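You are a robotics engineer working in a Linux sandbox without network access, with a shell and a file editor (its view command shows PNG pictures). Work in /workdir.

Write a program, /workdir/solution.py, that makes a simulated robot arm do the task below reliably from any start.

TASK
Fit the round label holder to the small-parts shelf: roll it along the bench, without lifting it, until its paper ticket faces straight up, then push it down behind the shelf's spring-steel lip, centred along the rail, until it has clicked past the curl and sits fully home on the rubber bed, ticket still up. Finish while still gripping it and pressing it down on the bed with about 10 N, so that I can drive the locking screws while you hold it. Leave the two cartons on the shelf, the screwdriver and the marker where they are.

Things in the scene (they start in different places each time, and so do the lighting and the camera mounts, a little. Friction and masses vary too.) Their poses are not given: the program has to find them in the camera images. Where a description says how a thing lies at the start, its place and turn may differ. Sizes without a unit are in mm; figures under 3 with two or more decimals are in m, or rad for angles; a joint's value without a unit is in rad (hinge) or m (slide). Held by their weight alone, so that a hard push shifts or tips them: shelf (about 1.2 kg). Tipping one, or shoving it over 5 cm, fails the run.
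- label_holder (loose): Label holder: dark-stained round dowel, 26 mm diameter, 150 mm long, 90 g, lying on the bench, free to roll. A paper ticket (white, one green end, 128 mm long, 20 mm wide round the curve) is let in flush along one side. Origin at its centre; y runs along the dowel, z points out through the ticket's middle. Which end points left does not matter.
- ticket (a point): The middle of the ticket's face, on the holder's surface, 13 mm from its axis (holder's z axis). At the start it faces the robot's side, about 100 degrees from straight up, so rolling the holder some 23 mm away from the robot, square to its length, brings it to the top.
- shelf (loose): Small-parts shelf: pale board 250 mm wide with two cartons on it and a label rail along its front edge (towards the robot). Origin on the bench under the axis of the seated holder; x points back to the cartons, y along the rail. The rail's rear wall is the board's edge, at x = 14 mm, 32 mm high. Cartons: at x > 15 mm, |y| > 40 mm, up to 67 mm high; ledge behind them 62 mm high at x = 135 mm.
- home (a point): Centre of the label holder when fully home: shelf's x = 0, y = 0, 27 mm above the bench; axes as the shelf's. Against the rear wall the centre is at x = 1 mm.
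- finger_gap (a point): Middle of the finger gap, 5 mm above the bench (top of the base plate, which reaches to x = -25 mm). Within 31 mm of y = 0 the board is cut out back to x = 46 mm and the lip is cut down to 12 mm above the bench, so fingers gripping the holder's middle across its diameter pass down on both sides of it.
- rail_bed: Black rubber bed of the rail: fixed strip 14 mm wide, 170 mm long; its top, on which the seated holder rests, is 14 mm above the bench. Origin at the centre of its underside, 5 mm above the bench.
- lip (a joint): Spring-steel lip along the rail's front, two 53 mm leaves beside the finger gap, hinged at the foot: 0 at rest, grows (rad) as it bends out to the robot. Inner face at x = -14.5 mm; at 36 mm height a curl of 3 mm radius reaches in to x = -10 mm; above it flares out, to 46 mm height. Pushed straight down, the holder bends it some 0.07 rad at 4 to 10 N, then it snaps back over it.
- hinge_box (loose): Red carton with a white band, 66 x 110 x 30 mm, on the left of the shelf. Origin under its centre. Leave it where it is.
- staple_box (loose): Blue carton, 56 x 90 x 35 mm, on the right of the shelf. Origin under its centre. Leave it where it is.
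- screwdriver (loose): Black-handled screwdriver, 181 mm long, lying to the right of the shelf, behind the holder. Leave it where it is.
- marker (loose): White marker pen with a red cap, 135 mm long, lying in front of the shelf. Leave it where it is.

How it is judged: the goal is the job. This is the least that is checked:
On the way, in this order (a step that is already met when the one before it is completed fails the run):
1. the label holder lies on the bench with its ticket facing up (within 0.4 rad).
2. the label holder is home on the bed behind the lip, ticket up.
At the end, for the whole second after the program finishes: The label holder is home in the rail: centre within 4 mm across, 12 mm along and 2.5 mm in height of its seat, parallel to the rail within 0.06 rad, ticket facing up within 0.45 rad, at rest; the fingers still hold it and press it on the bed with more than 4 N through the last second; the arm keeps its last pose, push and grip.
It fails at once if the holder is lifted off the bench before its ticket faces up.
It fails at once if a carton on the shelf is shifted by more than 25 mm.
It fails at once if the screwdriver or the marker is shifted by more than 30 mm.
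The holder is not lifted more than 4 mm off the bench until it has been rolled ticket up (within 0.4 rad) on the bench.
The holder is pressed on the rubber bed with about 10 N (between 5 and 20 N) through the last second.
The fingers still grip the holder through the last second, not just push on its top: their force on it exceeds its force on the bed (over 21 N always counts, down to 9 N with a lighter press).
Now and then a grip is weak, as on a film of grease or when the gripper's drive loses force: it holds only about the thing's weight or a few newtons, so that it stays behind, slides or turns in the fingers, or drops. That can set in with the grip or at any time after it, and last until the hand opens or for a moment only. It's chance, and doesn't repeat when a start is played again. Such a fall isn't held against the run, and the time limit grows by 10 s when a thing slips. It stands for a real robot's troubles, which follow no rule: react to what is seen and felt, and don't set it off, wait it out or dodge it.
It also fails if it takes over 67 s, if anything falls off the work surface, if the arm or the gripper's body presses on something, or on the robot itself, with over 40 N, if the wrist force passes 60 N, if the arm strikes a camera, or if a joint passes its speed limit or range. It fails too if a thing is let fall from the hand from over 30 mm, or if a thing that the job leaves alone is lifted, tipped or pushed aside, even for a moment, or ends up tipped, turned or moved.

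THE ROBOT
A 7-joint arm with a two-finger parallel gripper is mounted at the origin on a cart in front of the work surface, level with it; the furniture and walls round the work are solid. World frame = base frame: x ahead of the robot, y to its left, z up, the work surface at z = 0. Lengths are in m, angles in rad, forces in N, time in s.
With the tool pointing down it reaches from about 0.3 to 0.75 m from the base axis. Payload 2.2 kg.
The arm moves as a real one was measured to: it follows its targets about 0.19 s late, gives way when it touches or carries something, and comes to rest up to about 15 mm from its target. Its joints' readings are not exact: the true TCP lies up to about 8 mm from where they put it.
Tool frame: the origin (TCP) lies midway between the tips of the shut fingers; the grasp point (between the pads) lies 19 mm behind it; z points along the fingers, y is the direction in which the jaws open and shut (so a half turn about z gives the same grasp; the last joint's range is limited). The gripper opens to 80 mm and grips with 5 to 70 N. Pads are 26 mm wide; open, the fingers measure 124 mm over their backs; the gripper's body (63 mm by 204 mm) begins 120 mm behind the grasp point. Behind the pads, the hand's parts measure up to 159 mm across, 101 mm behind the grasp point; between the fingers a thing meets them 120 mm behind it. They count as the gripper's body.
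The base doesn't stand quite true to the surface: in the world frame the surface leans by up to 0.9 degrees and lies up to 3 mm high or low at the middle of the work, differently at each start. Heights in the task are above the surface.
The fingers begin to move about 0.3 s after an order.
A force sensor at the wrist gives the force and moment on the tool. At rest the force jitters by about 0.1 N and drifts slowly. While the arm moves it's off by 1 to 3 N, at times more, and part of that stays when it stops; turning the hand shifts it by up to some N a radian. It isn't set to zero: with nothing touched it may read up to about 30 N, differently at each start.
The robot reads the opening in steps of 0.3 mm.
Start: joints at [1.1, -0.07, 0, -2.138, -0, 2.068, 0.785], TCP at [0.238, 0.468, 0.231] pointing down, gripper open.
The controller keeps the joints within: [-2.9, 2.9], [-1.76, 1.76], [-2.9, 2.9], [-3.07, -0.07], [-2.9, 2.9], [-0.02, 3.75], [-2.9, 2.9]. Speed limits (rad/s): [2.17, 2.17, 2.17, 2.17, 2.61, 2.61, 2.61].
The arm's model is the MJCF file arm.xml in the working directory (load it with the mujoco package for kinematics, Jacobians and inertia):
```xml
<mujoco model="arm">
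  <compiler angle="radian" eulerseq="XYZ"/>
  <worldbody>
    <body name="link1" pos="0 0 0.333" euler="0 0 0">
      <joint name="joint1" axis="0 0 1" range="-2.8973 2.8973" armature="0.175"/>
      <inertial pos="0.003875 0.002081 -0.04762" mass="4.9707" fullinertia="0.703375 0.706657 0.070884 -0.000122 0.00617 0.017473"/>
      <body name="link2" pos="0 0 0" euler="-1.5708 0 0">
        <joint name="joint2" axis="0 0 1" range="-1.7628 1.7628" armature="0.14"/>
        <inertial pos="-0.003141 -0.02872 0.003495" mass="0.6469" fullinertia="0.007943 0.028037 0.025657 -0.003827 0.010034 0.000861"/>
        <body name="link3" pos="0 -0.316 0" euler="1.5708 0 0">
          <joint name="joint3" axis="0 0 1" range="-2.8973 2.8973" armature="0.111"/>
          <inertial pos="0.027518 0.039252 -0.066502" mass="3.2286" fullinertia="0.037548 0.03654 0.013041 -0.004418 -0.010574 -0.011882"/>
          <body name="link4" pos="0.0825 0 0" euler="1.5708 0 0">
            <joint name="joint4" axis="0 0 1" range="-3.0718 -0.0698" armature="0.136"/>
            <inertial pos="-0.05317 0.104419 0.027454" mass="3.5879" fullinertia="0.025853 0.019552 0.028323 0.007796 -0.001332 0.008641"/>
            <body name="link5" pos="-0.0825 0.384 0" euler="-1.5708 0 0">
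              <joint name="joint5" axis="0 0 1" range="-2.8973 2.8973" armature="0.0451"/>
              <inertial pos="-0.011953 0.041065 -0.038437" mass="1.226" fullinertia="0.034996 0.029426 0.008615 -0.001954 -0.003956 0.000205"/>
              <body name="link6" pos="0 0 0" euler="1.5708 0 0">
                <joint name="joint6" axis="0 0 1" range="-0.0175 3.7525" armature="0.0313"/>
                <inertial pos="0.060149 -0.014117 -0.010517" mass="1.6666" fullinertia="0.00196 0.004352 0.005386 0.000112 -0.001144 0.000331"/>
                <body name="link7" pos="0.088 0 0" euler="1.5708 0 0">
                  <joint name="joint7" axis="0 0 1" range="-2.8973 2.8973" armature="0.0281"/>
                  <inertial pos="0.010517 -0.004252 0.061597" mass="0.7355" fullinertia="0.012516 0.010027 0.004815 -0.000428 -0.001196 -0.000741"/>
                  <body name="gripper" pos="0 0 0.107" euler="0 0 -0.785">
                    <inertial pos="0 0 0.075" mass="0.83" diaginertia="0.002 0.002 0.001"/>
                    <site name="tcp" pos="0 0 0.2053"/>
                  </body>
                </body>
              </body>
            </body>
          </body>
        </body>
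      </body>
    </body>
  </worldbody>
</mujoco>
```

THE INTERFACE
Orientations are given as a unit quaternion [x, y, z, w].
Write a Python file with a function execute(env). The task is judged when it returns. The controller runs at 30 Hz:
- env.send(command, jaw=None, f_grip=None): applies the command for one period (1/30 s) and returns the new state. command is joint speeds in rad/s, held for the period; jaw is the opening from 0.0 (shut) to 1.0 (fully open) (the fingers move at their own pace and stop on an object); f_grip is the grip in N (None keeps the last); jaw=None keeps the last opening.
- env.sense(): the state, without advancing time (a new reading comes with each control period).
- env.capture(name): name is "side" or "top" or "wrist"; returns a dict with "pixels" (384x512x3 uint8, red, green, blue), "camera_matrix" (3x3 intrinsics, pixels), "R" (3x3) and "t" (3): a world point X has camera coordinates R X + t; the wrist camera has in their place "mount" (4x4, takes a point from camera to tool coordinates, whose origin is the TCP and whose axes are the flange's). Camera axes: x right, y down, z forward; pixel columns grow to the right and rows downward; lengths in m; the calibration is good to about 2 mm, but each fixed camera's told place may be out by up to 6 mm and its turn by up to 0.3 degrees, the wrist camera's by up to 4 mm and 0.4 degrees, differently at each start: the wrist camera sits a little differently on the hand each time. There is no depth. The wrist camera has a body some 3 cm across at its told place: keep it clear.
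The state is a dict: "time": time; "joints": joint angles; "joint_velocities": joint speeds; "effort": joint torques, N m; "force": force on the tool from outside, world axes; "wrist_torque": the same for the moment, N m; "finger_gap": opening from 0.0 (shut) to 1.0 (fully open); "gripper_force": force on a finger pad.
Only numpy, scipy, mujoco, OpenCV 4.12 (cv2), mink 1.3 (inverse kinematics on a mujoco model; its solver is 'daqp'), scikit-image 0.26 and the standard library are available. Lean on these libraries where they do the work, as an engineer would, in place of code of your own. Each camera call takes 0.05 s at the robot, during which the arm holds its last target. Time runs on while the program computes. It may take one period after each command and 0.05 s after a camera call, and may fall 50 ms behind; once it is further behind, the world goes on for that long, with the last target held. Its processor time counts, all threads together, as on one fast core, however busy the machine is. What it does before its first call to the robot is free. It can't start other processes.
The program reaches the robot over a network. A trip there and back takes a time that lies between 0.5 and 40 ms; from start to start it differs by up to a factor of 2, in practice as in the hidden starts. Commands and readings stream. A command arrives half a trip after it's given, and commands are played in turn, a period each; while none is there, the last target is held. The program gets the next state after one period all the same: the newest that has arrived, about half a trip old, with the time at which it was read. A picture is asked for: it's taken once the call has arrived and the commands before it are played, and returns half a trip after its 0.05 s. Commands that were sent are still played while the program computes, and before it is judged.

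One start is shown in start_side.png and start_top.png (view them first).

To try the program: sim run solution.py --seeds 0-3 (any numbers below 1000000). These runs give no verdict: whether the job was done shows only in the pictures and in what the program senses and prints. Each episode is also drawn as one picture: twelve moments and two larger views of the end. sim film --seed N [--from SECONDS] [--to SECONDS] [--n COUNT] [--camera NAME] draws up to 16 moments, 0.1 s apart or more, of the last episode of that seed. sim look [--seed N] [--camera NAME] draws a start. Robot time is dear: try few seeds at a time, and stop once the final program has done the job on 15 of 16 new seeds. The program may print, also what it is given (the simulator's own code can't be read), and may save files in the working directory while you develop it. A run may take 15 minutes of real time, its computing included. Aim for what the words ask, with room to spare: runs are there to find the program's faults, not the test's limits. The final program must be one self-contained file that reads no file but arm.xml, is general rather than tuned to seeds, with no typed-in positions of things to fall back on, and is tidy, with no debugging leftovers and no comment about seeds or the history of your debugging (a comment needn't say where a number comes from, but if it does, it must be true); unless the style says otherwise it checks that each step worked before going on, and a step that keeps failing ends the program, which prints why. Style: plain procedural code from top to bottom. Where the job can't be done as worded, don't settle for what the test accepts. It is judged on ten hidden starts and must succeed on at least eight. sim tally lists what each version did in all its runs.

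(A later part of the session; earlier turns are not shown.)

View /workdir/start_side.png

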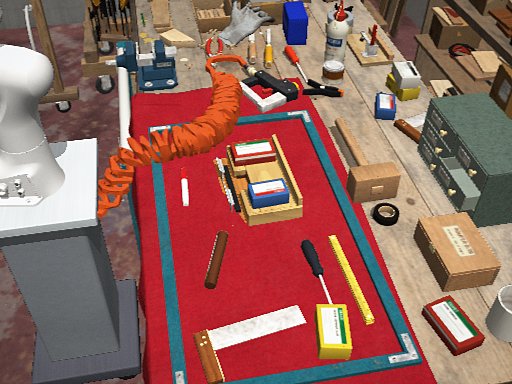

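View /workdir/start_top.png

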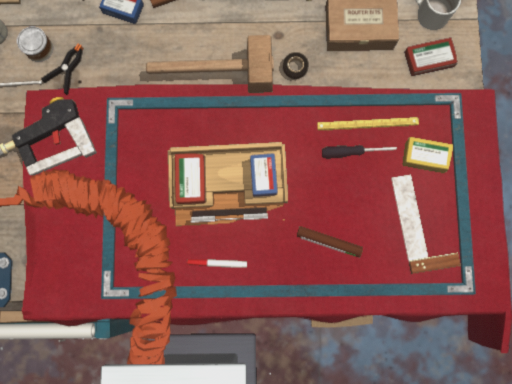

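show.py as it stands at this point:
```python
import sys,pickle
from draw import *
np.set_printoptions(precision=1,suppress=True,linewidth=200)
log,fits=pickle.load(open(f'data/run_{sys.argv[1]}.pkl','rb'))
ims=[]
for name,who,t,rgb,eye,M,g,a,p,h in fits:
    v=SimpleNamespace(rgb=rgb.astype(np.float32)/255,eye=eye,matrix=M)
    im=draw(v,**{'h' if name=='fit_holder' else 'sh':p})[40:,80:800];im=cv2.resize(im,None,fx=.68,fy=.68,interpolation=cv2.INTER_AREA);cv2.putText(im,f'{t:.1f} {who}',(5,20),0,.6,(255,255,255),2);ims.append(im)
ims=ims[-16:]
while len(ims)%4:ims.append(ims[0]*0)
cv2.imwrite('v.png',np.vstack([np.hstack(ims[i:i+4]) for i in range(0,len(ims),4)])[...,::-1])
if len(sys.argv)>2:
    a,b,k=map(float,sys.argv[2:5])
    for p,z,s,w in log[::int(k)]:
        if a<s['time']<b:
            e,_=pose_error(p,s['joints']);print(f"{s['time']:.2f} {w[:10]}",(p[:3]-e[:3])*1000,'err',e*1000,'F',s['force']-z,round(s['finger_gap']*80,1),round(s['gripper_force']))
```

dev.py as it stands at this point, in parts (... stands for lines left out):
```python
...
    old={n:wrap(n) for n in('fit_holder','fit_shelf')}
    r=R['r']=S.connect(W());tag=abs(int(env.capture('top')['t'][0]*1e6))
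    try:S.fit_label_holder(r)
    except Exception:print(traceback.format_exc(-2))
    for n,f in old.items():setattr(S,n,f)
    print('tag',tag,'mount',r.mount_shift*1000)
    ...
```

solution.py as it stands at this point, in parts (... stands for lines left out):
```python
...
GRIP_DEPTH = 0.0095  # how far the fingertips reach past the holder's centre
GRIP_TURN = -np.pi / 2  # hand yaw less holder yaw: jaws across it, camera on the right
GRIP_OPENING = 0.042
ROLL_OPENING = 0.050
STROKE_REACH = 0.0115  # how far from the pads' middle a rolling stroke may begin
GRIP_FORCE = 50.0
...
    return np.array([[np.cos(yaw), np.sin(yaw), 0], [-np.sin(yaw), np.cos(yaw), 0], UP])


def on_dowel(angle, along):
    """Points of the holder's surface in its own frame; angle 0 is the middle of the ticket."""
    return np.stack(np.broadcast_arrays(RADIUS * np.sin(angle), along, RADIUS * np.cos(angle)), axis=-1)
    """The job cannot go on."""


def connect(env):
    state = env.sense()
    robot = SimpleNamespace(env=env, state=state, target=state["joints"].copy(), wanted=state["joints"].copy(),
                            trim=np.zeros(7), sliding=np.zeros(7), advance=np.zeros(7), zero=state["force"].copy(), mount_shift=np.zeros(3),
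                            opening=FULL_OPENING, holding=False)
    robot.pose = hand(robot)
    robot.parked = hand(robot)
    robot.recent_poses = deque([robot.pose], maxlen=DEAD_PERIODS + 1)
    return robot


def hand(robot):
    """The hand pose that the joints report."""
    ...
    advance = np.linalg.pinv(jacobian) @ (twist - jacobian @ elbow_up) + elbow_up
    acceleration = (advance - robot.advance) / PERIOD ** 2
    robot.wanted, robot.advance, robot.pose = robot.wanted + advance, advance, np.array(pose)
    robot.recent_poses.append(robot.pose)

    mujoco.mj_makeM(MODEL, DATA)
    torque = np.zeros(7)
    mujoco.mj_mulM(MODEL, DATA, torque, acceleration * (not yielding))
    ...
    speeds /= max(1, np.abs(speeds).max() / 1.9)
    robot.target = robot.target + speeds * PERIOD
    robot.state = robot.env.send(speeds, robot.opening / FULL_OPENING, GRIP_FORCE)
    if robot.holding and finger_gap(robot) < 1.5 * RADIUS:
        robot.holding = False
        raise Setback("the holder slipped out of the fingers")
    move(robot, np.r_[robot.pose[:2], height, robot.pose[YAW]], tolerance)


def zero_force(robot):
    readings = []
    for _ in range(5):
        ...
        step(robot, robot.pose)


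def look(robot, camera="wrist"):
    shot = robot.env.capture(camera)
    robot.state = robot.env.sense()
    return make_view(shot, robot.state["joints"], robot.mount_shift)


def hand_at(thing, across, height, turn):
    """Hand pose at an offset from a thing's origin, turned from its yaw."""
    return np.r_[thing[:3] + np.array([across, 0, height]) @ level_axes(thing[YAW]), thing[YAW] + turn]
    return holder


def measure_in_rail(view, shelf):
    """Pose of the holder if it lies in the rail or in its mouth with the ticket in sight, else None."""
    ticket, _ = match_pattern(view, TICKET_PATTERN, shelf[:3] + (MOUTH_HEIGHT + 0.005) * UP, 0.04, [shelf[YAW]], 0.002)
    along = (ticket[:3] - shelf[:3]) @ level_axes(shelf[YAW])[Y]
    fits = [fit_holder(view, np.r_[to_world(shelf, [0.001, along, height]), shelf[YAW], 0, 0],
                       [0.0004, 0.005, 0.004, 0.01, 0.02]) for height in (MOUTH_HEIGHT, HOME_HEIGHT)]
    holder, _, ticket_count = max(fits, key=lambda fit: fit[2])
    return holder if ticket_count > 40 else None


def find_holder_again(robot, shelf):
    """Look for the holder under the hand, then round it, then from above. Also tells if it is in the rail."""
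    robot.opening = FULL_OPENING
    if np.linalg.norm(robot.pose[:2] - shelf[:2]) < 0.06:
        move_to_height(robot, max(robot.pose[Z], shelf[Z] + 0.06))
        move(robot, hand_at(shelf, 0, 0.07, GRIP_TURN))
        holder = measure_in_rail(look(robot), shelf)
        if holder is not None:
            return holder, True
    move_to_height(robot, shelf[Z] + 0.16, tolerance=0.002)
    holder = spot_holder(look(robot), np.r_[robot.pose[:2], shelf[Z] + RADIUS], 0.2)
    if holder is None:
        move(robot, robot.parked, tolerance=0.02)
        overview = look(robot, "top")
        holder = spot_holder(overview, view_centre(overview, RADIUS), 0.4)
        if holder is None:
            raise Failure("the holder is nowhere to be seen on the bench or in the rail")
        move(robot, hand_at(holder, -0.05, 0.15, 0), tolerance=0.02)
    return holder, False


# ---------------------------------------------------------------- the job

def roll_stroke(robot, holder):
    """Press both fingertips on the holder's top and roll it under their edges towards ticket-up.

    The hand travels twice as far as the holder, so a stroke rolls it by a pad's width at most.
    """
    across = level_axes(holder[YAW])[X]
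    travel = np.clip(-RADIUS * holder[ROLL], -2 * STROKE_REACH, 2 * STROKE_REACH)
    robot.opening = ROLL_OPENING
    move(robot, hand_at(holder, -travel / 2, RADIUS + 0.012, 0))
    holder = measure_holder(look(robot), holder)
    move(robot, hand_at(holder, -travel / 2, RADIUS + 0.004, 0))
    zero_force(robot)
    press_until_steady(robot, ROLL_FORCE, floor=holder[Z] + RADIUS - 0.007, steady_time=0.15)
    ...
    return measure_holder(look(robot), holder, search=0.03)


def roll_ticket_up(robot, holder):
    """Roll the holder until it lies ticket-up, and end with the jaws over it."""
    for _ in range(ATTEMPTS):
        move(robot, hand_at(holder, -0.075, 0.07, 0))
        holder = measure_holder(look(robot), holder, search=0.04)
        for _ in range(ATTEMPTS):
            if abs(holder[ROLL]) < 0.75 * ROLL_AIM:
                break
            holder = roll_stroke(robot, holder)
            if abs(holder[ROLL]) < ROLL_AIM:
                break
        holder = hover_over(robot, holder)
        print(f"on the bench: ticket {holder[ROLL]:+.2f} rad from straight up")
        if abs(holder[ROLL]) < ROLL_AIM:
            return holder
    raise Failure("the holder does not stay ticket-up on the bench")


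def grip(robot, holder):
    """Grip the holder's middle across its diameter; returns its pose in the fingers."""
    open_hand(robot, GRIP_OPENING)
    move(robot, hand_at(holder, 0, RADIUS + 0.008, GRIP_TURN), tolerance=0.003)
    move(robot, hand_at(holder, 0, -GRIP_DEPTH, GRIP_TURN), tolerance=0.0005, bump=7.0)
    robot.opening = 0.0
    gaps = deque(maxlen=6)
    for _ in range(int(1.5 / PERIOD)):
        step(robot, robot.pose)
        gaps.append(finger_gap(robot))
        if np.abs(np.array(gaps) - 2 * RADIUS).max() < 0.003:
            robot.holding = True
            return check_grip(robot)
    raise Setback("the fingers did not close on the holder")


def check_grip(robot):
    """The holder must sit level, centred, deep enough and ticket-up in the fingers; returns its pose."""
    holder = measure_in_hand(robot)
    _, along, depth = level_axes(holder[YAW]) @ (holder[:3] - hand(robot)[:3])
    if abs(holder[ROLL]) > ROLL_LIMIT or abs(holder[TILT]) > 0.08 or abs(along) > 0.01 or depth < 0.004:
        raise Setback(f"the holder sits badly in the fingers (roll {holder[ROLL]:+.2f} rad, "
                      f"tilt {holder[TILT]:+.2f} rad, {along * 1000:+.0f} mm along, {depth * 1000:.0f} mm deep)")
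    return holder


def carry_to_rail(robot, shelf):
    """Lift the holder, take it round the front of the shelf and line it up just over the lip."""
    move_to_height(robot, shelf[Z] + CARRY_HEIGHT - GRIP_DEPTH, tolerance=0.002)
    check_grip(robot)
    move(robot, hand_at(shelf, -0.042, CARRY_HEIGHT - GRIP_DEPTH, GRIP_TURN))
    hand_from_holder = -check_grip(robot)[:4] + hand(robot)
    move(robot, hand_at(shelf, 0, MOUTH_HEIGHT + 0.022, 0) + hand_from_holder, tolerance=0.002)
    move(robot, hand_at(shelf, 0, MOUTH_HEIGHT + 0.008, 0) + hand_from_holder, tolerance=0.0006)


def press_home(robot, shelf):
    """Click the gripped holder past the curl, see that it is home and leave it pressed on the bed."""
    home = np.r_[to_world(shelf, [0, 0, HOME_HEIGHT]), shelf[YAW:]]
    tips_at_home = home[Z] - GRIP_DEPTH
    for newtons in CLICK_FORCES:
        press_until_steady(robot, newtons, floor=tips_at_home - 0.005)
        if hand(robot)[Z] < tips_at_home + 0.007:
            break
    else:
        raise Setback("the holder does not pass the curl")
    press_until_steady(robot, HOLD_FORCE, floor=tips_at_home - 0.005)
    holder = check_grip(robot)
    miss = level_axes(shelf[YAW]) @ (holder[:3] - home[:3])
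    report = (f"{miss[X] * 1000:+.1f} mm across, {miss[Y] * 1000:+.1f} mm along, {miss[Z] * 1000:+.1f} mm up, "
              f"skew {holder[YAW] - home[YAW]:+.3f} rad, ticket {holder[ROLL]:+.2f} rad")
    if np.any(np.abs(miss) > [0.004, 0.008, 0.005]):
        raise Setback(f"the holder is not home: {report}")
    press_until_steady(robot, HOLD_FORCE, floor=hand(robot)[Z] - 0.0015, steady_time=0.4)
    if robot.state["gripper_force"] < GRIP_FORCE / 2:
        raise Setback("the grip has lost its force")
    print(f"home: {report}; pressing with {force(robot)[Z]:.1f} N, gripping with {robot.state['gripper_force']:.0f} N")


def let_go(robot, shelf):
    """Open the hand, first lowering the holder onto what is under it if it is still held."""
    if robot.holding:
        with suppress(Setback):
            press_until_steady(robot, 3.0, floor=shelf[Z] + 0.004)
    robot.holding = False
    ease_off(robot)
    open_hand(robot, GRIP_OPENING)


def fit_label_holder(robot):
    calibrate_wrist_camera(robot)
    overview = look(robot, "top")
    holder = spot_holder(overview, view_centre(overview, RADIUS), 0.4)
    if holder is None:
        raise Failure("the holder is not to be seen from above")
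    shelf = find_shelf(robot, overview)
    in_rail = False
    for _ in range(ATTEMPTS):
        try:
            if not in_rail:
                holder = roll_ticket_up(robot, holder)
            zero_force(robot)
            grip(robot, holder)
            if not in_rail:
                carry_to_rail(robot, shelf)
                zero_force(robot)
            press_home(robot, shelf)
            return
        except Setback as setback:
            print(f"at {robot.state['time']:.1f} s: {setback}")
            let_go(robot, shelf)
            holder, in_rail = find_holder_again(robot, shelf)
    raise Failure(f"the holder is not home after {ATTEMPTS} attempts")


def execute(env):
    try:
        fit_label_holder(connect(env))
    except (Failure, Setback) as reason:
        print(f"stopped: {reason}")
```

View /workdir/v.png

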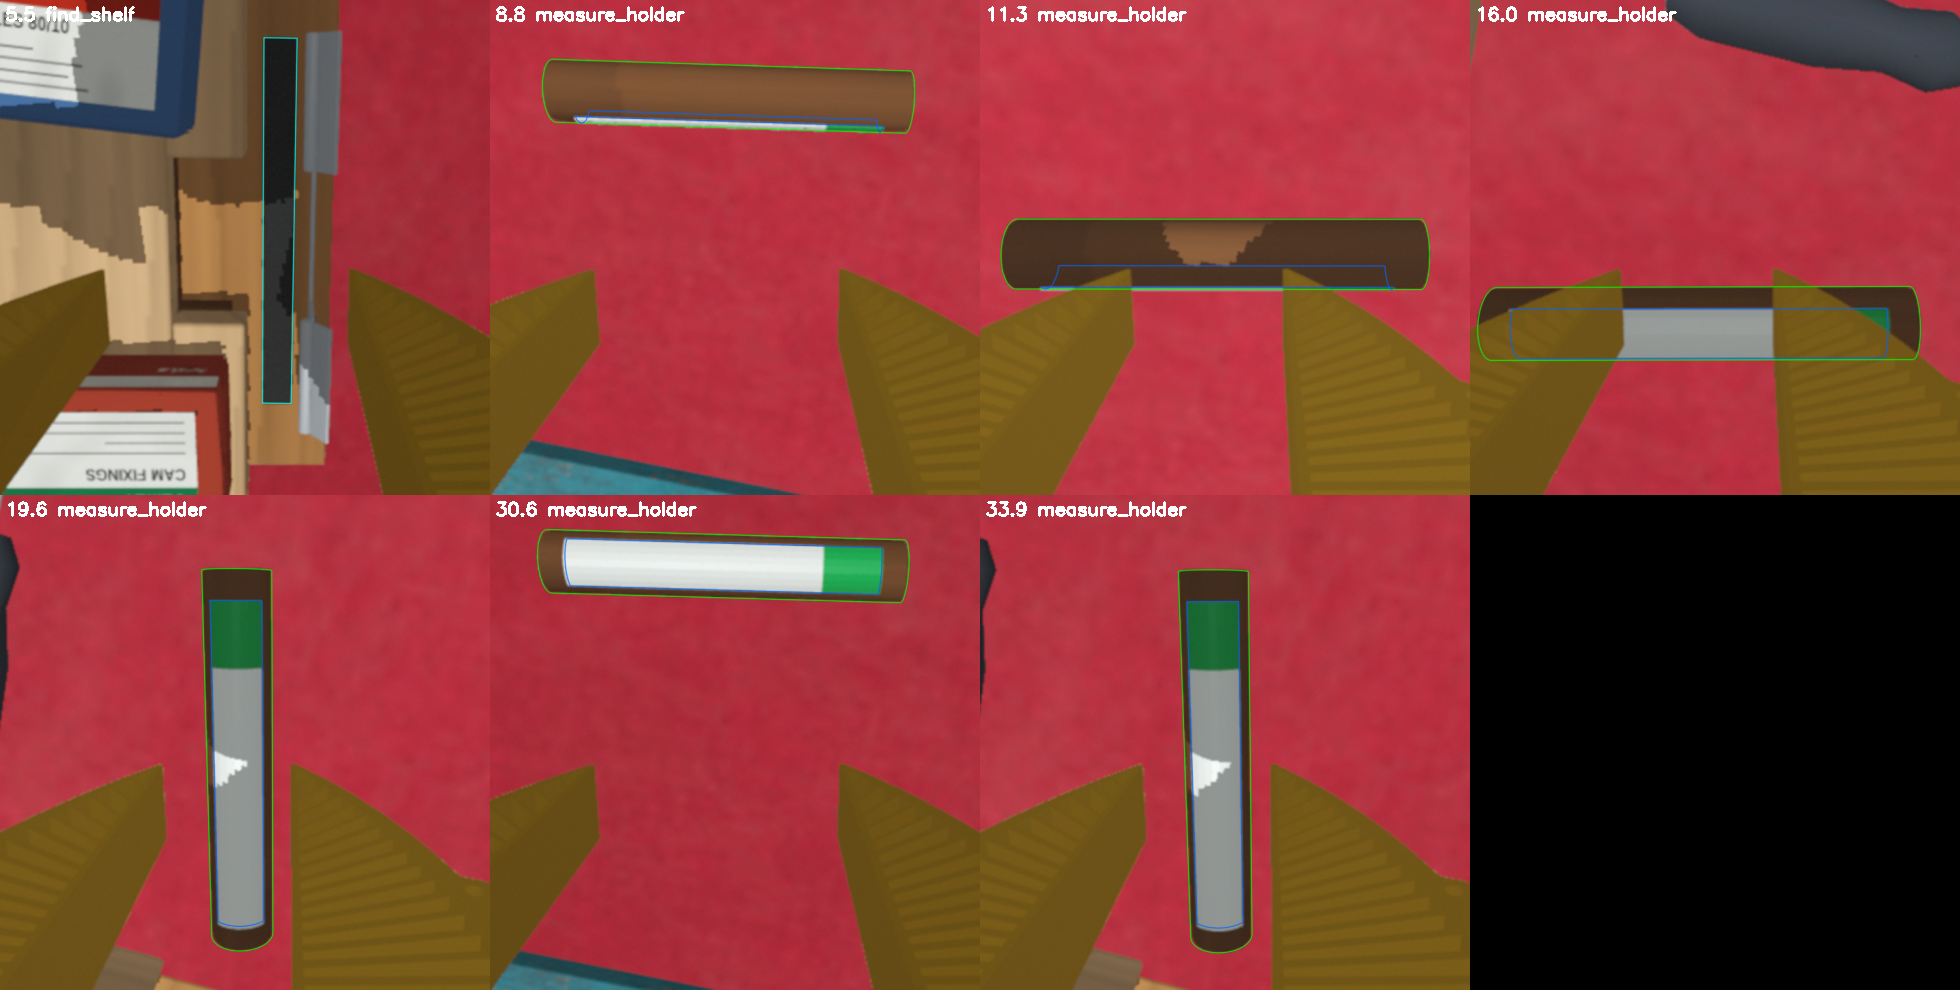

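```bash
cd /workdir; python - <<'E'
s=open('solution.py').read()
def rep(a,b):
    global s
    assert a in s,a
    s=s.replace(a,b)
def between(a,b,new):
    global s
    i=s.index(a);j=s.index(b,i) if b else len(s);s=s[:i]+new+s[j:]
rep("finger_gap(robot) < 1.5 * RADIUS","finger_gap(robot) < HELD_GAP[0]")
rep("ROLL_OPENING = ","HELD_GAP = (0.017, 0.028)  # the opening that is read with the holder in the soft fingers\nROLL_OPENING = ")
between("def move(","def zero_force",'''def hand_speed(robot):
    return np.linalg.norm(kinematics(robot.state["joints"])[2][:3] @ robot.state["joint_velocities"])


def move(robot, goal, tolerance=0.004, bump=BUMP_FORCE):
    """Move straight through free space and wait to arrive; a sudden force is a setback."""
    start = robot.pose
    distance, turn = np.linalg.norm(goal[:3] - start[:3]), abs(goal[YAW] - start[YAW])
    duration = 0.4 + max(2.8 * np.sqrt(distance), distance / 0.28, 0.9 * turn)
    forces = deque([robot.state["force"]], maxlen=20)
    for share in [*smooth_shares(duration), *np.ones(40)]:
        step(robot, start + share * (goal - start))
        forces.append(robot.state["force"])
        if np.linalg.norm(forces[-1] - forces[0]) > bump:
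            raise Setback("the hand met something on its way")
        twist, _ = pose_error(goal, robot.state["joints"])
        miss = max(np.linalg.norm(twist[:3]), HALF_LENGTH * np.linalg.norm(twist[3:]), 0.15 * hand_speed(robot))
        if share == 1 and miss < tolerance:
            return
    if miss > tolerance + 0.004:
        raise Setback("the hand did not get to where it was sent")


def move_to_height(robot, height, bump=BUMP_FORCE):
    move(robot, np.r_[robot.pose[:2], height, robot.pose[YAW]], bump=bump)


''')
between("def look(","def hand_at",'''def look(robot, camera="wrist", pressing=False):
    """Take a picture once the hand is still."""
    for _ in range(20):
        if hand_speed(robot) < 0.004:
            break
        step(robot, robot.pose, yielding=pressing)
    shot = robot.env.capture(camera)
    robot.state = robot.env.sense()
    return make_view(shot, robot.state["joints"], robot.mount_shift)


''')
rep('def look(robot, camera="wrist", pressing=False)','def look(robot, camera="wrist")');rep("yielding=pressing","robot.yielding")
rep("    robot.recent_poses.append(robot.pose)\n","    robot.recent_poses.append(robot.pose)\n    robot.yielding = yielding\n")
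between("def connect(","def hand(",'''def connect(env):
    state = env.sense()
    robot = SimpleNamespace(env=env, state=state, target=state["joints"].copy(), wanted=state["joints"].copy(),
                            advance=np.zeros(7), sliding=np.zeros(7), trim=np.zeros(7), yielding=False,
                            zero=state["force"].copy(), mount_shift=np.zeros(3), opening=FULL_OPENING, holding=False)
    robot.pose = robot.parked = hand(robot)
    robot.recent_poses = deque([robot.pose], maxlen=DEAD_PERIODS + 1)
    return robot


''')
rep("def on_dowel(",'''def offset_from(thing, pose):
    """Where pose lies from a thing's origin: across, along and up."""
    return level_axes(thing[YAW]) @ (pose[:3] - thing[:3])


def on_dowel(''')
between("def measure_in_rail(","# ---------------------------------------------------------------- the job",'''def measure_in_rail(view, shelf):
    """Pose of the holder if it lies in the rail or in its mouth with the ticket in sight, else None."""
    best, best_count = None, 40
    for height in (MOUTH_HEIGHT, HOME_HEIGHT):
        ticket, _ = match_pattern(view, TICKET_PATTERN, shelf[:3] + (height + RADIUS) * UP, 0.02, [shelf[YAW]], 0.002)
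        guess = np.r_[to_world(shelf, [0.001, offset_from(shelf, ticket)[Y], height]), shelf[YAW], 0, 0]
        holder, _, count = fit_holder(view, guess, [0.0004, 0.005, 0.004, 0.01, 0.01])
        across, _, up = offset_from(shelf, holder)
        if count > best_count and abs(across) < 0.005 and abs(up - height) < 0.009:
            best, best_count = holder, count
    return best


def inspect_holder(robot, rough):
    """Measure the holder on the bench from straight above it, where the fingers hide none of it."""
    move(robot, hand_at(rough, -0.07, 0.08, 0))
    return measure_holder(look(robot), rough, search=0.03)


def find_holder_again(robot, shelf):
    """Look for the holder in the rail, then round the hand, then from above."""
    robot.opening = GRIP_OPENING
    if np.linalg.norm(robot.pose[:2] - shelf[:2]) < 0.03:
        move_to_height(robot, shelf[Z] + MOUTH_HEIGHT + 0.03)
        holder = measure_in_rail(look(robot), shelf)
        if holder is not None:
            return holder
    robot.opening = FULL_OPENING
    move_to_height(robot, shelf[Z] + 0.14)
    view = look(robot)
    rough = spot_holder(view, np.r_[robot.pose[:2], shelf[Z] + RADIUS], 0.2)
    if rough is not None:
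        return measure_holder(view, rough, search=0.01)
    move(robot, robot.parked, tolerance=0.02)
    overview = look(robot, "top")
    rough = spot_holder(overview, view_centre(overview, RADIUS), 0.4)
    if rough is None:
        raise Failure("the holder is nowhere to be seen on the bench or in the rail")
    move(robot, hand_at(rough, -0.07, 0.15, 0), tolerance=0.02)
    return inspect_holder(robot, rough)


''')
rep("    move(robot, hand_at(holder, -travel / 2, RADIUS + 0.004, 0))","    move(robot, hand_at(holder, -travel / 2, RADIUS + 0.004, 0), tolerance=0.0012)")
between("def roll_ticket_up(","def execute",'''def roll_ticket_up(robot, holder):
    """Roll the holder until it lies ticket-up, and end with the jaws over it."""
    for _ in range(ATTEMPTS):
        if abs(holder[ROLL]) > ROLL_AIM:
            holder = roll_stroke(robot, holder)
        if abs(holder[ROLL]) <= ROLL_AIM:
            holder = hover_over(robot, holder)
        if abs(holder[ROLL]) <= ROLL_AIM:
            print(f"on the bench: ticket {holder[ROLL]:+.2f} rad from straight up")
            return holder
    raise Failure("the holder does not stay ticket-up on the bench")


def grip(robot, holder):
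    """Grip the holder's middle across its diameter."""
    open_hand(robot, GRIP_OPENING)
    move(robot, hand_at(holder, 0, RADIUS + 0.005, GRIP_TURN), tolerance=0.003)
    move(robot, hand_at(holder, 0, -GRIP_DEPTH, GRIP_TURN), tolerance=0.0008, bump=7.0)
    robot.opening = 0.0
    gaps = deque(maxlen=6)
    for _ in range(int(1.5 / PERIOD)):
        step(robot, robot.pose)
        gaps.append(finger_gap(robot))
        if HELD_GAP[0] < min(gaps) and max(gaps) < HELD_GAP[1]:
            robot.holding = True
            return
    raise Setback("the fingers did not close on the holder")


def check_grip(robot):
    """The holder must sit firm, level, centred and ticket-up between the pads; returns its pose."""
    holder = measure_in_hand(robot)
    if robot.state["gripper_force"] < GRIP_FORCE / 2:
        raise Setback("the grip has lost its force")
    _, along, depth = -offset_from(holder, hand(robot))
    if (abs(holder[ROLL]) > ROLL_LIMIT or abs(holder[TILT]) > 0.1
            or abs(along) > 0.01 or abs(depth - GRIP_DEPTH) > 0.0055):
        raise Setback(f"the holder sits badly in the fingers (roll {holder[ROLL]:+.2f} rad, "
                      f"tilt {holder[TILT]:+.2f} rad, {along * 1000:+.0f} mm along, {depth * 1000:.0f} mm deep)")
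    return holder


def let_go(robot, shelf):
    """Open the hand, first lowering the holder onto what is under it if it is still held."""
    if robot.holding:
        with suppress(Setback):
            if not robot.yielding:
                zero_force(robot)
                low = shelf[Z] + 0.012 + (MOUTH_HEIGHT - RADIUS if over_rail(shelf, robot.pose) else 0)
                if robot.pose[Z] > low:
                    move_to_height(robot, low, bump=6.0)
                press_until_steady(robot, 3.0, floor=low - 0.02, steady_time=0.1)
    robot.holding = False
    ease_off(robot)
    open_hand(robot, GRIP_OPENING)


def over_rail(shelf, pose):
    across, along, _ = offset_from(shelf, pose)
    return abs(across) < 0.02 and abs(along) < 0.1


def rolls_into_shelf(shelf, holder):
    """Whether rolling the holder ticket-up would bring any of it onto the shelf's base plate."""
    rolled = np.linspace([-RADIUS * holder[ROLL], -HALF_LENGTH, 0], [-RADIUS * holder[ROLL], HALF_LENGTH, 0], 16)
    places = [offset_from(shelf, point) for point in holder[:3] + rolled @ level_axes(holder[YAW])]
    return any(across > -0.025 - RADIUS and abs(along) < 0.125 for across, along, _ in places)


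def take_to_free_spot(robot, shelf, holder, spot):
    """Put a holder that has turned where it cannot be rolled down at spot, where it can."""
    grip(robot, holder if over_rail(shelf, holder) else hover_over(robot, holder))
    move_to_height(robot, shelf[Z] + CARRY_HEIGHT - GRIP_DEPTH)
    across = RADIUS * holder[ROLL] / 2
    move(robot, hand_at(spot, across, CARRY_HEIGHT - GRIP_DEPTH - RADIUS, GRIP_TURN))
    let_go(robot, shelf)
    return find_holder_again(robot, shelf)


def carry_to_rail(robot, shelf):
    """Lift the holder, take it round the front of the shelf and line it up just over the lip."""
    move_to_height(robot, shelf[Z] + CARRY_HEIGHT - GRIP_DEPTH)
    check_grip(robot)
    move(robot, hand_at(shelf, -0.044, CARRY_HEIGHT - GRIP_DEPTH, GRIP_TURN))
    holder = check_grip(robot)
    hand_from_holder = hand(robot) - holder[:4]
    move(robot, hand_at(shelf, 0, MOUTH_HEIGHT + 0.022, 0) + hand_from_holder, tolerance=0.002)
    move(robot, hand_at(shelf, 0, MOUTH_HEIGHT + 0.009, 0) + hand_from_holder, tolerance=0.0008)


def press_home(robot, shelf):
    """Click the gripped holder past the curl, see that it is home and leave it pressed on the bed."""
    home = np.r_[shelf[:3] + HOME_HEIGHT * UP, shelf[YAW]]
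    holder = check_grip(robot)
    tips_at_home = home[Z] - (holder[Z] - hand(robot)[Z])
    for newtons in CLICK_FORCES:
        press_until_steady(robot, newtons, floor=tips_at_home - 0.006)
        if hand(robot)[Z] < tips_at_home + 0.006:
            break
    else:
        raise Setback("the holder does not pass the curl")
    press_until_steady(robot, HOLD_FORCE, floor=hand(robot)[Z] - 0.002, steady_time=0.6)
    holder = check_grip(robot)
    miss = offset_from(home, holder)
    report = (f"{miss[X] * 1000:+.1f} mm across, {miss[Y] * 1000:+.1f} mm along, {miss[Z] * 1000:+.1f} mm up, "
              f"skew {holder[YAW] - home[YAW]:+.3f} rad, ticket {holder[ROLL]:+.2f} rad")
    if np.any(np.abs(miss) > [0.005, 0.008, 0.006]) or abs(holder[YAW] - home[YAW]) > 0.05:
        raise Setback(f"the holder is not home: {report}")
    press_until_steady(robot, HOLD_FORCE, floor=hand(robot)[Z] - 0.002)
    print(f"home: {report}; pressing with {force(robot)[Z]:.1f} N, gripping with {robot.state['gripper_force']:.0f} N")


def fit_label_holder(robot):
    calibrate_wrist_camera(robot)
    overview = look(robot, "top")
    rough = spot_holder(overview, view_centre(overview, RADIUS), 0.4)
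    if rough is None:
        raise Failure("the holder is not to be seen from above")
    shelf = find_shelf(robot, overview)
    holder = inspect_holder(robot, rough)
    free_spot = hand_at(holder, -RADIUS * holder[ROLL] / 2, 0, 0)
    for attempt in range(ATTEMPTS):
        try:
            if attempt:
                holder = find_holder_again(robot, shelf)
            strayed = np.linalg.norm(holder[:2] - free_spot[:2]) > 0.05
            if over_rail(shelf, holder):
                stuck = abs(holder[ROLL]) > ROLL_LIMIT
            else:
                stuck = strayed and abs(holder[ROLL]) > ROLL_AIM and rolls_into_shelf(shelf, holder)
            if stuck:
                holder = take_to_free_spot(robot, shelf, holder, free_spot)
            if not over_rail(shelf, holder):
                holder = roll_ticket_up(robot, holder)
            zero_force(robot)
            grip(robot, holder)
            if np.linalg.norm(holder[:2] - shelf[:2]) > 0.006:
                check_grip(robot)
                carry_to_rail(robot, shelf)
                zero_force(robot)
            press_home(robot, shelf)
            return
        except Setback as setback:
            print(f"at {robot.state['time']:.1f} s: {setback}")
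            let_go(robot, shelf)
    raise Failure(f"the holder is not home after {ATTEMPTS} attempts")


''')
open('solution.py','w').write(s)
E
sed -i 's/traceback.format_exc(-2)/traceback.format_exc(-1)/' dev.py; sim run dev.py --seeds 0; python show.py 164028 25 70 3
```

View /workdir/v.png

```text
seed 0: ran (33.34 s, 0.4 s of it while the program computed)
  peaks (forces smoothed over 0.04 s; joint_speed as a share of its limit): {'wrist_N': 11.56, 'joint_speed': 0.72}
  printed:
      4.5 find_shelf [ 544.  -111.9    3.4  -84.6    0.    -0. ] (189,) rel [-15.5  -9.1 -89. ]
      6.8 measure_holder [  502.8  -346.3    13.6   206.8    -0.3 -1662.7] (196, 52) rel [ 60.4   0.4 -79.5]
      8.3 measure_holder [  504.5  -345.3    14.7   212.1    -8.8 -1650.8] (161, 36) rel [ 12.   -0.8 -26.1]
      13.3 measure_holder [ 527.3 -344.1   14.   208.     7.2  -29.5] (142, 24) rel [-10.6  -1.6 -12.9]
      16.6 measure_holder [ 527.  -344.9   13.3  211.8   19.6  -43.8] (214, 112) rel [ -2.7  -3.4 -38.3]
    on the bench: ticket -0.04 rad from straight up
      20.7 measure_in_hand [ 527.3 -343.7   13.4  215.1   20.6  -20.4] (145, 81) rel [0.3 1.3 9.3]
      22.0 measure_in_hand [ 528.  -344.9   87.9  217.    17.8  -17.9] (135, 81) rel [0.3 1.4 9.4]
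      23.9 measure_in_hand [ 501.2 -108.2   92.7  -80.5   20.6  -55.6] (62, 81) rel [ 0.3  1.3 11.4]
      27.3 measure_in_hand [ 544.2 -112.8   56.3  -89.4    8.5  -23.7] (0, 80) rel [ 0.   1.1 11.3]
      30.8 measure_in_hand [ 543.9 -111.5   30.7  -88.2    0.3  -28.5] (0, 67) rel [ 0.   1.  11.3]
    home: -0.2 mm across, +0.4 mm along, +0.3 mm up, skew -0.004 rad, ticket -0.03 rad; pressing with 10.6 N, gripping with 50 N
    tag 164028 mount [ 3.3 -0.2  0.9]
    after [-2.8  1.7 10.5] [-2.5  1.8 10.5]
seed 0 drawn, picture: /workdir/pics/film_8_0.png
1 run
25.04 move [ 543.5 -113.5   58.7] err [ 0.1  0.3 -0.7  1.2  1.  -1.5] F [-1.5 -1.1 -1. ] 22.5 50
25.14 move [ 543.4 -113.6   58.7] err [ 0.2  0.4 -1.7  1.4  1.  -1.5] F [-1.6 -1.1 -0.8] 22.5 50
25.24 move [ 543.2 -113.6   58.2] err [ 0.4  0.4 -3.4  1.5 -0.  -1.4] F [-1.4 -1.7 -0.4] 22.5 50
25.34 move [ 542.9 -113.6   56. ] err [ 0.7  0.4 -4.5  1.3 -1.3 -1.4] F [-2.6 -1.  -0.5] 22.5 50
25.44 move [ 543.2 -113.6   52.5] err [ 0.4  0.4 -4.1  1.3 -1.2 -1.4] F [-1.7 -0.8 -1.1] 22.5 50
25.54 move [ 543.7 -113.7   48.6] err [-0.1  0.4 -2.5  1.4 -0.4 -1.4] F [-1.3 -1.2 -1.2] 22.5 50
25.64 move [ 544.1 -113.7   45.8] err [-0.4  0.5 -0.7  1.5  0.1 -1.3] F [-1.8 -0.8 -1.3] 22.5 50
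25.74 move [ 544.1 -113.8   45. ] err [-0.5  0.6  0.   1.7  0.3 -1.2] F [-1.7 -0.7 -0.6] 22.5 50
25.84 move [ 544.2 -113.9   45.1] err [-0.6  0.7  0.   1.8  0.7 -1.1] F [-1.7 -0.9 -0.3] 22.5 50
25.94 move [ 544.2 -114.    45.1] err [-0.6  0.8  0.   1.9  0.7 -1. ] F [-1.6 -1.  -0.6] 22.5 50
26.04 move [ 544.2 -114.    45.1] err [-0.6  0.8  0.   1.9  0.7 -0.9] F [-1.7 -1.  -0.4] 22.5 50
26.14 move [ 544.2 -114.1   45.1] err [-0.6  0.9  0.   1.9  0.7 -0.8] F [-1.5 -1.  -0.5] 22.5 50
26.24 move [ 544.2 -114.1   45.1] err [-0.6  0.9  0.   1.9  0.7 -0.8] F [-1.8 -1.  -0.3] 22.5 50
26.34 move [ 544.2 -114.2   45. ] err [-0.6  1.   0.   2.   0.6 -0.7] F [-1.7 -1.1 -0.6] 22.5 50
26.44 move [ 544.2 -114.2   45.1] err [-0.6  1.   0.   2.   0.7 -0.6] F [-1.6 -1.  -0.5] 22.5 50
26.54 move [ 544.2 -114.3   45.1] err [-0.6  1.1  0.   2.   0.6 -0.5] F [-1.6 -0.9 -0.5] 22.5 50
26.64 move [ 544.2 -114.3   45.1] err [-0.6  1.1  0.   2.   0.7 -0.5] F [-1.7 -1.  -0.6] 22.5 50
26.74 move [ 544.2 -114.3   45.1] err [-0.6  1.1  0.   2.   0.6 -0.5] F [-1.8 -1.  -0.6] 22.5 50
26.84 move [ 544.1 -114.3   45.1] err [-0.5  1.1  0.   2.   0.6 -0.4] F [-1.9 -1.  -0.5] 22.5 50
26.94 move [ 544.1 -114.3   45. ] err [-0.5  1.1  0.   2.   0.6 -0.4] F [-1.8 -0.9 -0.6] 22.5 50
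27.04 move [ 544.1 -114.3   45. ] err [-0.5  1.1  0.1  2.   0.5 -0.4] F [-1.8 -1.1 -0.4] 22.5 50
27.14 zero_force [ 544.1 -114.2   45. ] err [-0.5  1.   0.1  1.4  0.6  0.4] F [-1.6 -1.2 -0.8] 22.5 50
27.34 press_step [ 544.1 -113.9   44.9] err [-0.5  0.7 -0.5  0.1  0.7  2.1] F [ 0.1  0.2 -0. ] 22.5 50
27.44 press_step [ 544.1 -113.9   44.9] err [-0.5  0.7 -2.5 -0.2  0.8  2.5] F [0.2 0.1 0.1] 22.5 50
27.54 press_step [ 543.2 -113.7   44.3] err [ 0.4  0.5 -3.9 -0.5 -0.8  2.4] F [ 0.5  0.2 -0.1] 22.5 50
27.64 press_step [ 541.9 -113.3   43.2] err [ 1.8  0.1 -4.8 -0.9 -2.9  2.3] F [-0.4  0.4  0.2] 22.5 50
27.74 press_step [ 541.4 -113.1   41.8] err [ 2.2 -0.2 -5.4 -1.  -2.7  2. ] F [-0.3  0.1  0. ] 22.5 50
27.84 press_step [ 542.1 -113.    40.1] err [ 1.5 -0.2 -5.7 -0.6 -0.4  1.7] F [-0.1  0.2  0.8] 22.5 50
27.94 press_step [ 543.4 -113.    38.5] err [ 0.2 -0.2 -6.1  0.1  3.4  1.3] F [ 0.3 -0.4  0.7] 22.5 50
28.04 press_step [ 544.3 -113.    36.8] err [-0.7 -0.2 -6.4  0.5  6.1  1. ] F [ 1.6 -0.2  1.7] 22.5 50
28.14 press_step [ 544.9 -112.9   35.4] err [-1.3 -0.3 -7.   0.8  7.7  0.7] F [2.5 0.3 1.1] 22.5 50
28.24 press_step [ 545.3 -112.9   34.4] err [-1.6 -0.4 -8.   0.8  8.   0.5] F [ 2.2 -0.3  1.2] 22.5 50
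28.34 press_step [ 545.6 -112.9   33.5] err [-1.9 -0.4 -9.1  0.6  7.1  0.4] F [2.4 0.2 1.6] 22.5 50
28.44 press_step [ 545.9 -112.8   32.2] err [-2.3 -0.4 -9.8  0.2  5.6  0.3] F [ 2.3 -0.5  1.4] 22.5 50
28.54 press_step [ 546.1 -112.8   30.6] err [ -2.5  -0.4 -10.2  -0.3   3.7   0.3] F [ 0.8 -0.3  3.7] 22.5 50
28.64 press_step [ 545.5 -112.8   29.5] err [ -1.9  -0.4 -11.1  -0.6   1.9   0.4] F [1.  0.1 3.4] 22.5 50
28.74 press_step [ 545.  -112.8   28.7] err [ -1.4  -0.4 -12.2  -1.    0.3   0.5] F [2.4 0.1 2.4] 22.5 50
28.84 press_step [ 544.6 -112.7   27.2] err [ -1.   -0.5 -12.8  -1.3  -1.    0.6] F [ 2.4 -0.5  1.4] 22.5 50
28.94 press_step [ 544.3 -112.6   24.9] err [ -0.7  -0.6 -12.5  -1.6  -2.2   0.6] F [3.  0.3 1. ] 22.5 50
29.04 press_step [ 544.1 -112.6   21.5] err [ -0.5  -0.6 -11.1  -1.8  -2.7   0.7] F [ 3.   0.1 -0.7] 22.5 50
29.14 press_step [ 543.7 -112.6   19.6] err [ -0.1  -0.6 -10.4  -2.1  -4.    0.8] F [0.9 0.1 4.5] 22.5 50
29.24 press_step [ 543.8 -112.6   19.6] err [ -0.2  -0.6 -12.4  -2.   -3.9   0.8] F [-0.2  0.5  5. ] 22.5 50
29.34 press_step [ 543.8 -112.6   19.5] err [ -0.2  -0.6 -14.2  -1.9  -3.5   0.8] F [-1.8  1.   9.2] 22.5 50
29.44 press_step [ 543.8 -112.6   19.4] err [ -0.2  -0.6 -15.3  -1.8  -3.2   0.7] F [-3.1  1.2 11.7] 22.5 50
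29.54 press_step [ 543.8 -112.6   19.4] err [ -0.2  -0.6 -15.7  -1.6  -2.2   0.7] F [-3.2  1.4 11.6] 22.5 50
29.64 press_step [ 543.8 -112.6   19.4] err [ -0.2  -0.7 -16.3  -1.1  -0.3   0.6] F [-3.1  1.4 11.3] 22.5 50
29.74 press_step [ 543.8 -112.6   19.4] err [ -0.2  -0.7 -16.8  -0.6   1.8   0.6] F [-2.9  1.5 11.9] 22.5 50
29.84 press_step [ 543.8 -112.5   19.4] err [ -0.2  -0.7 -17.2  -0.4   3.    0.5] F [-3.   1.3 12. ] 22.5 50
29.94 press_step [ 543.8 -112.5   19.4] err [ -0.2  -0.7 -17.5  -0.3   3.    0.5] F [-2.9  1.5 11.9] 22.5 50
30.04 press_step [ 543.8 -112.5   19.4] err [ -0.2  -0.7 -16.8  -0.3   3.    0.5] F [-3.1  1.4 12.1] 22.5 50
30.14 press_step [ 543.8 -112.5   19.4] err [ -0.2  -0.7 -16.2  -0.2   3.1   0.5] F [-2.8  1.5 11.2] 22.5 50
30.24 press_step [ 543.8 -112.5   19.4] err [ -0.2  -0.7 -15.9  -0.2   3.1   0.5] F [-2.7  1.4 10.9] 22.5 50
30.34 press_step [ 543.8 -112.5   19.4] err [ -0.2  -0.7 -15.5  -0.2   3.1   0.4] F [-2.7  1.6 11. ] 22.5 50
30.44 press_step [ 543.8 -112.5   19.4] err [ -0.2  -0.7 -15.2  -0.1   3.1   0.4] F [-2.7  1.5 10.9] 22.5 50
30.54 press_step [ 543.8 -112.6   19.4] err [ -0.2  -0.7 -15.   -0.1   3.1   0.4] F [-2.6  1.6 10.7] 22.5 50
30.64 press_step [ 543.8 -112.6   19.5] err [ -0.2  -0.7 -14.7  -0.1   3.1   0.4] F [-2.6  1.7 10.6] 22.5 50
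30.83 press_step [ 543.8 -112.6   19.4] err [ -0.2  -0.7 -14.6  -0.1   3.1   0.4] F [-2.5  1.7 10.5] 22.5 50
30.93 press_step [ 543.8 -112.6   19.5] err [ -0.2  -0.7 -14.4  -0.1   3.1   0.4] F [-2.6  1.7 10.5] 22.5 50
```

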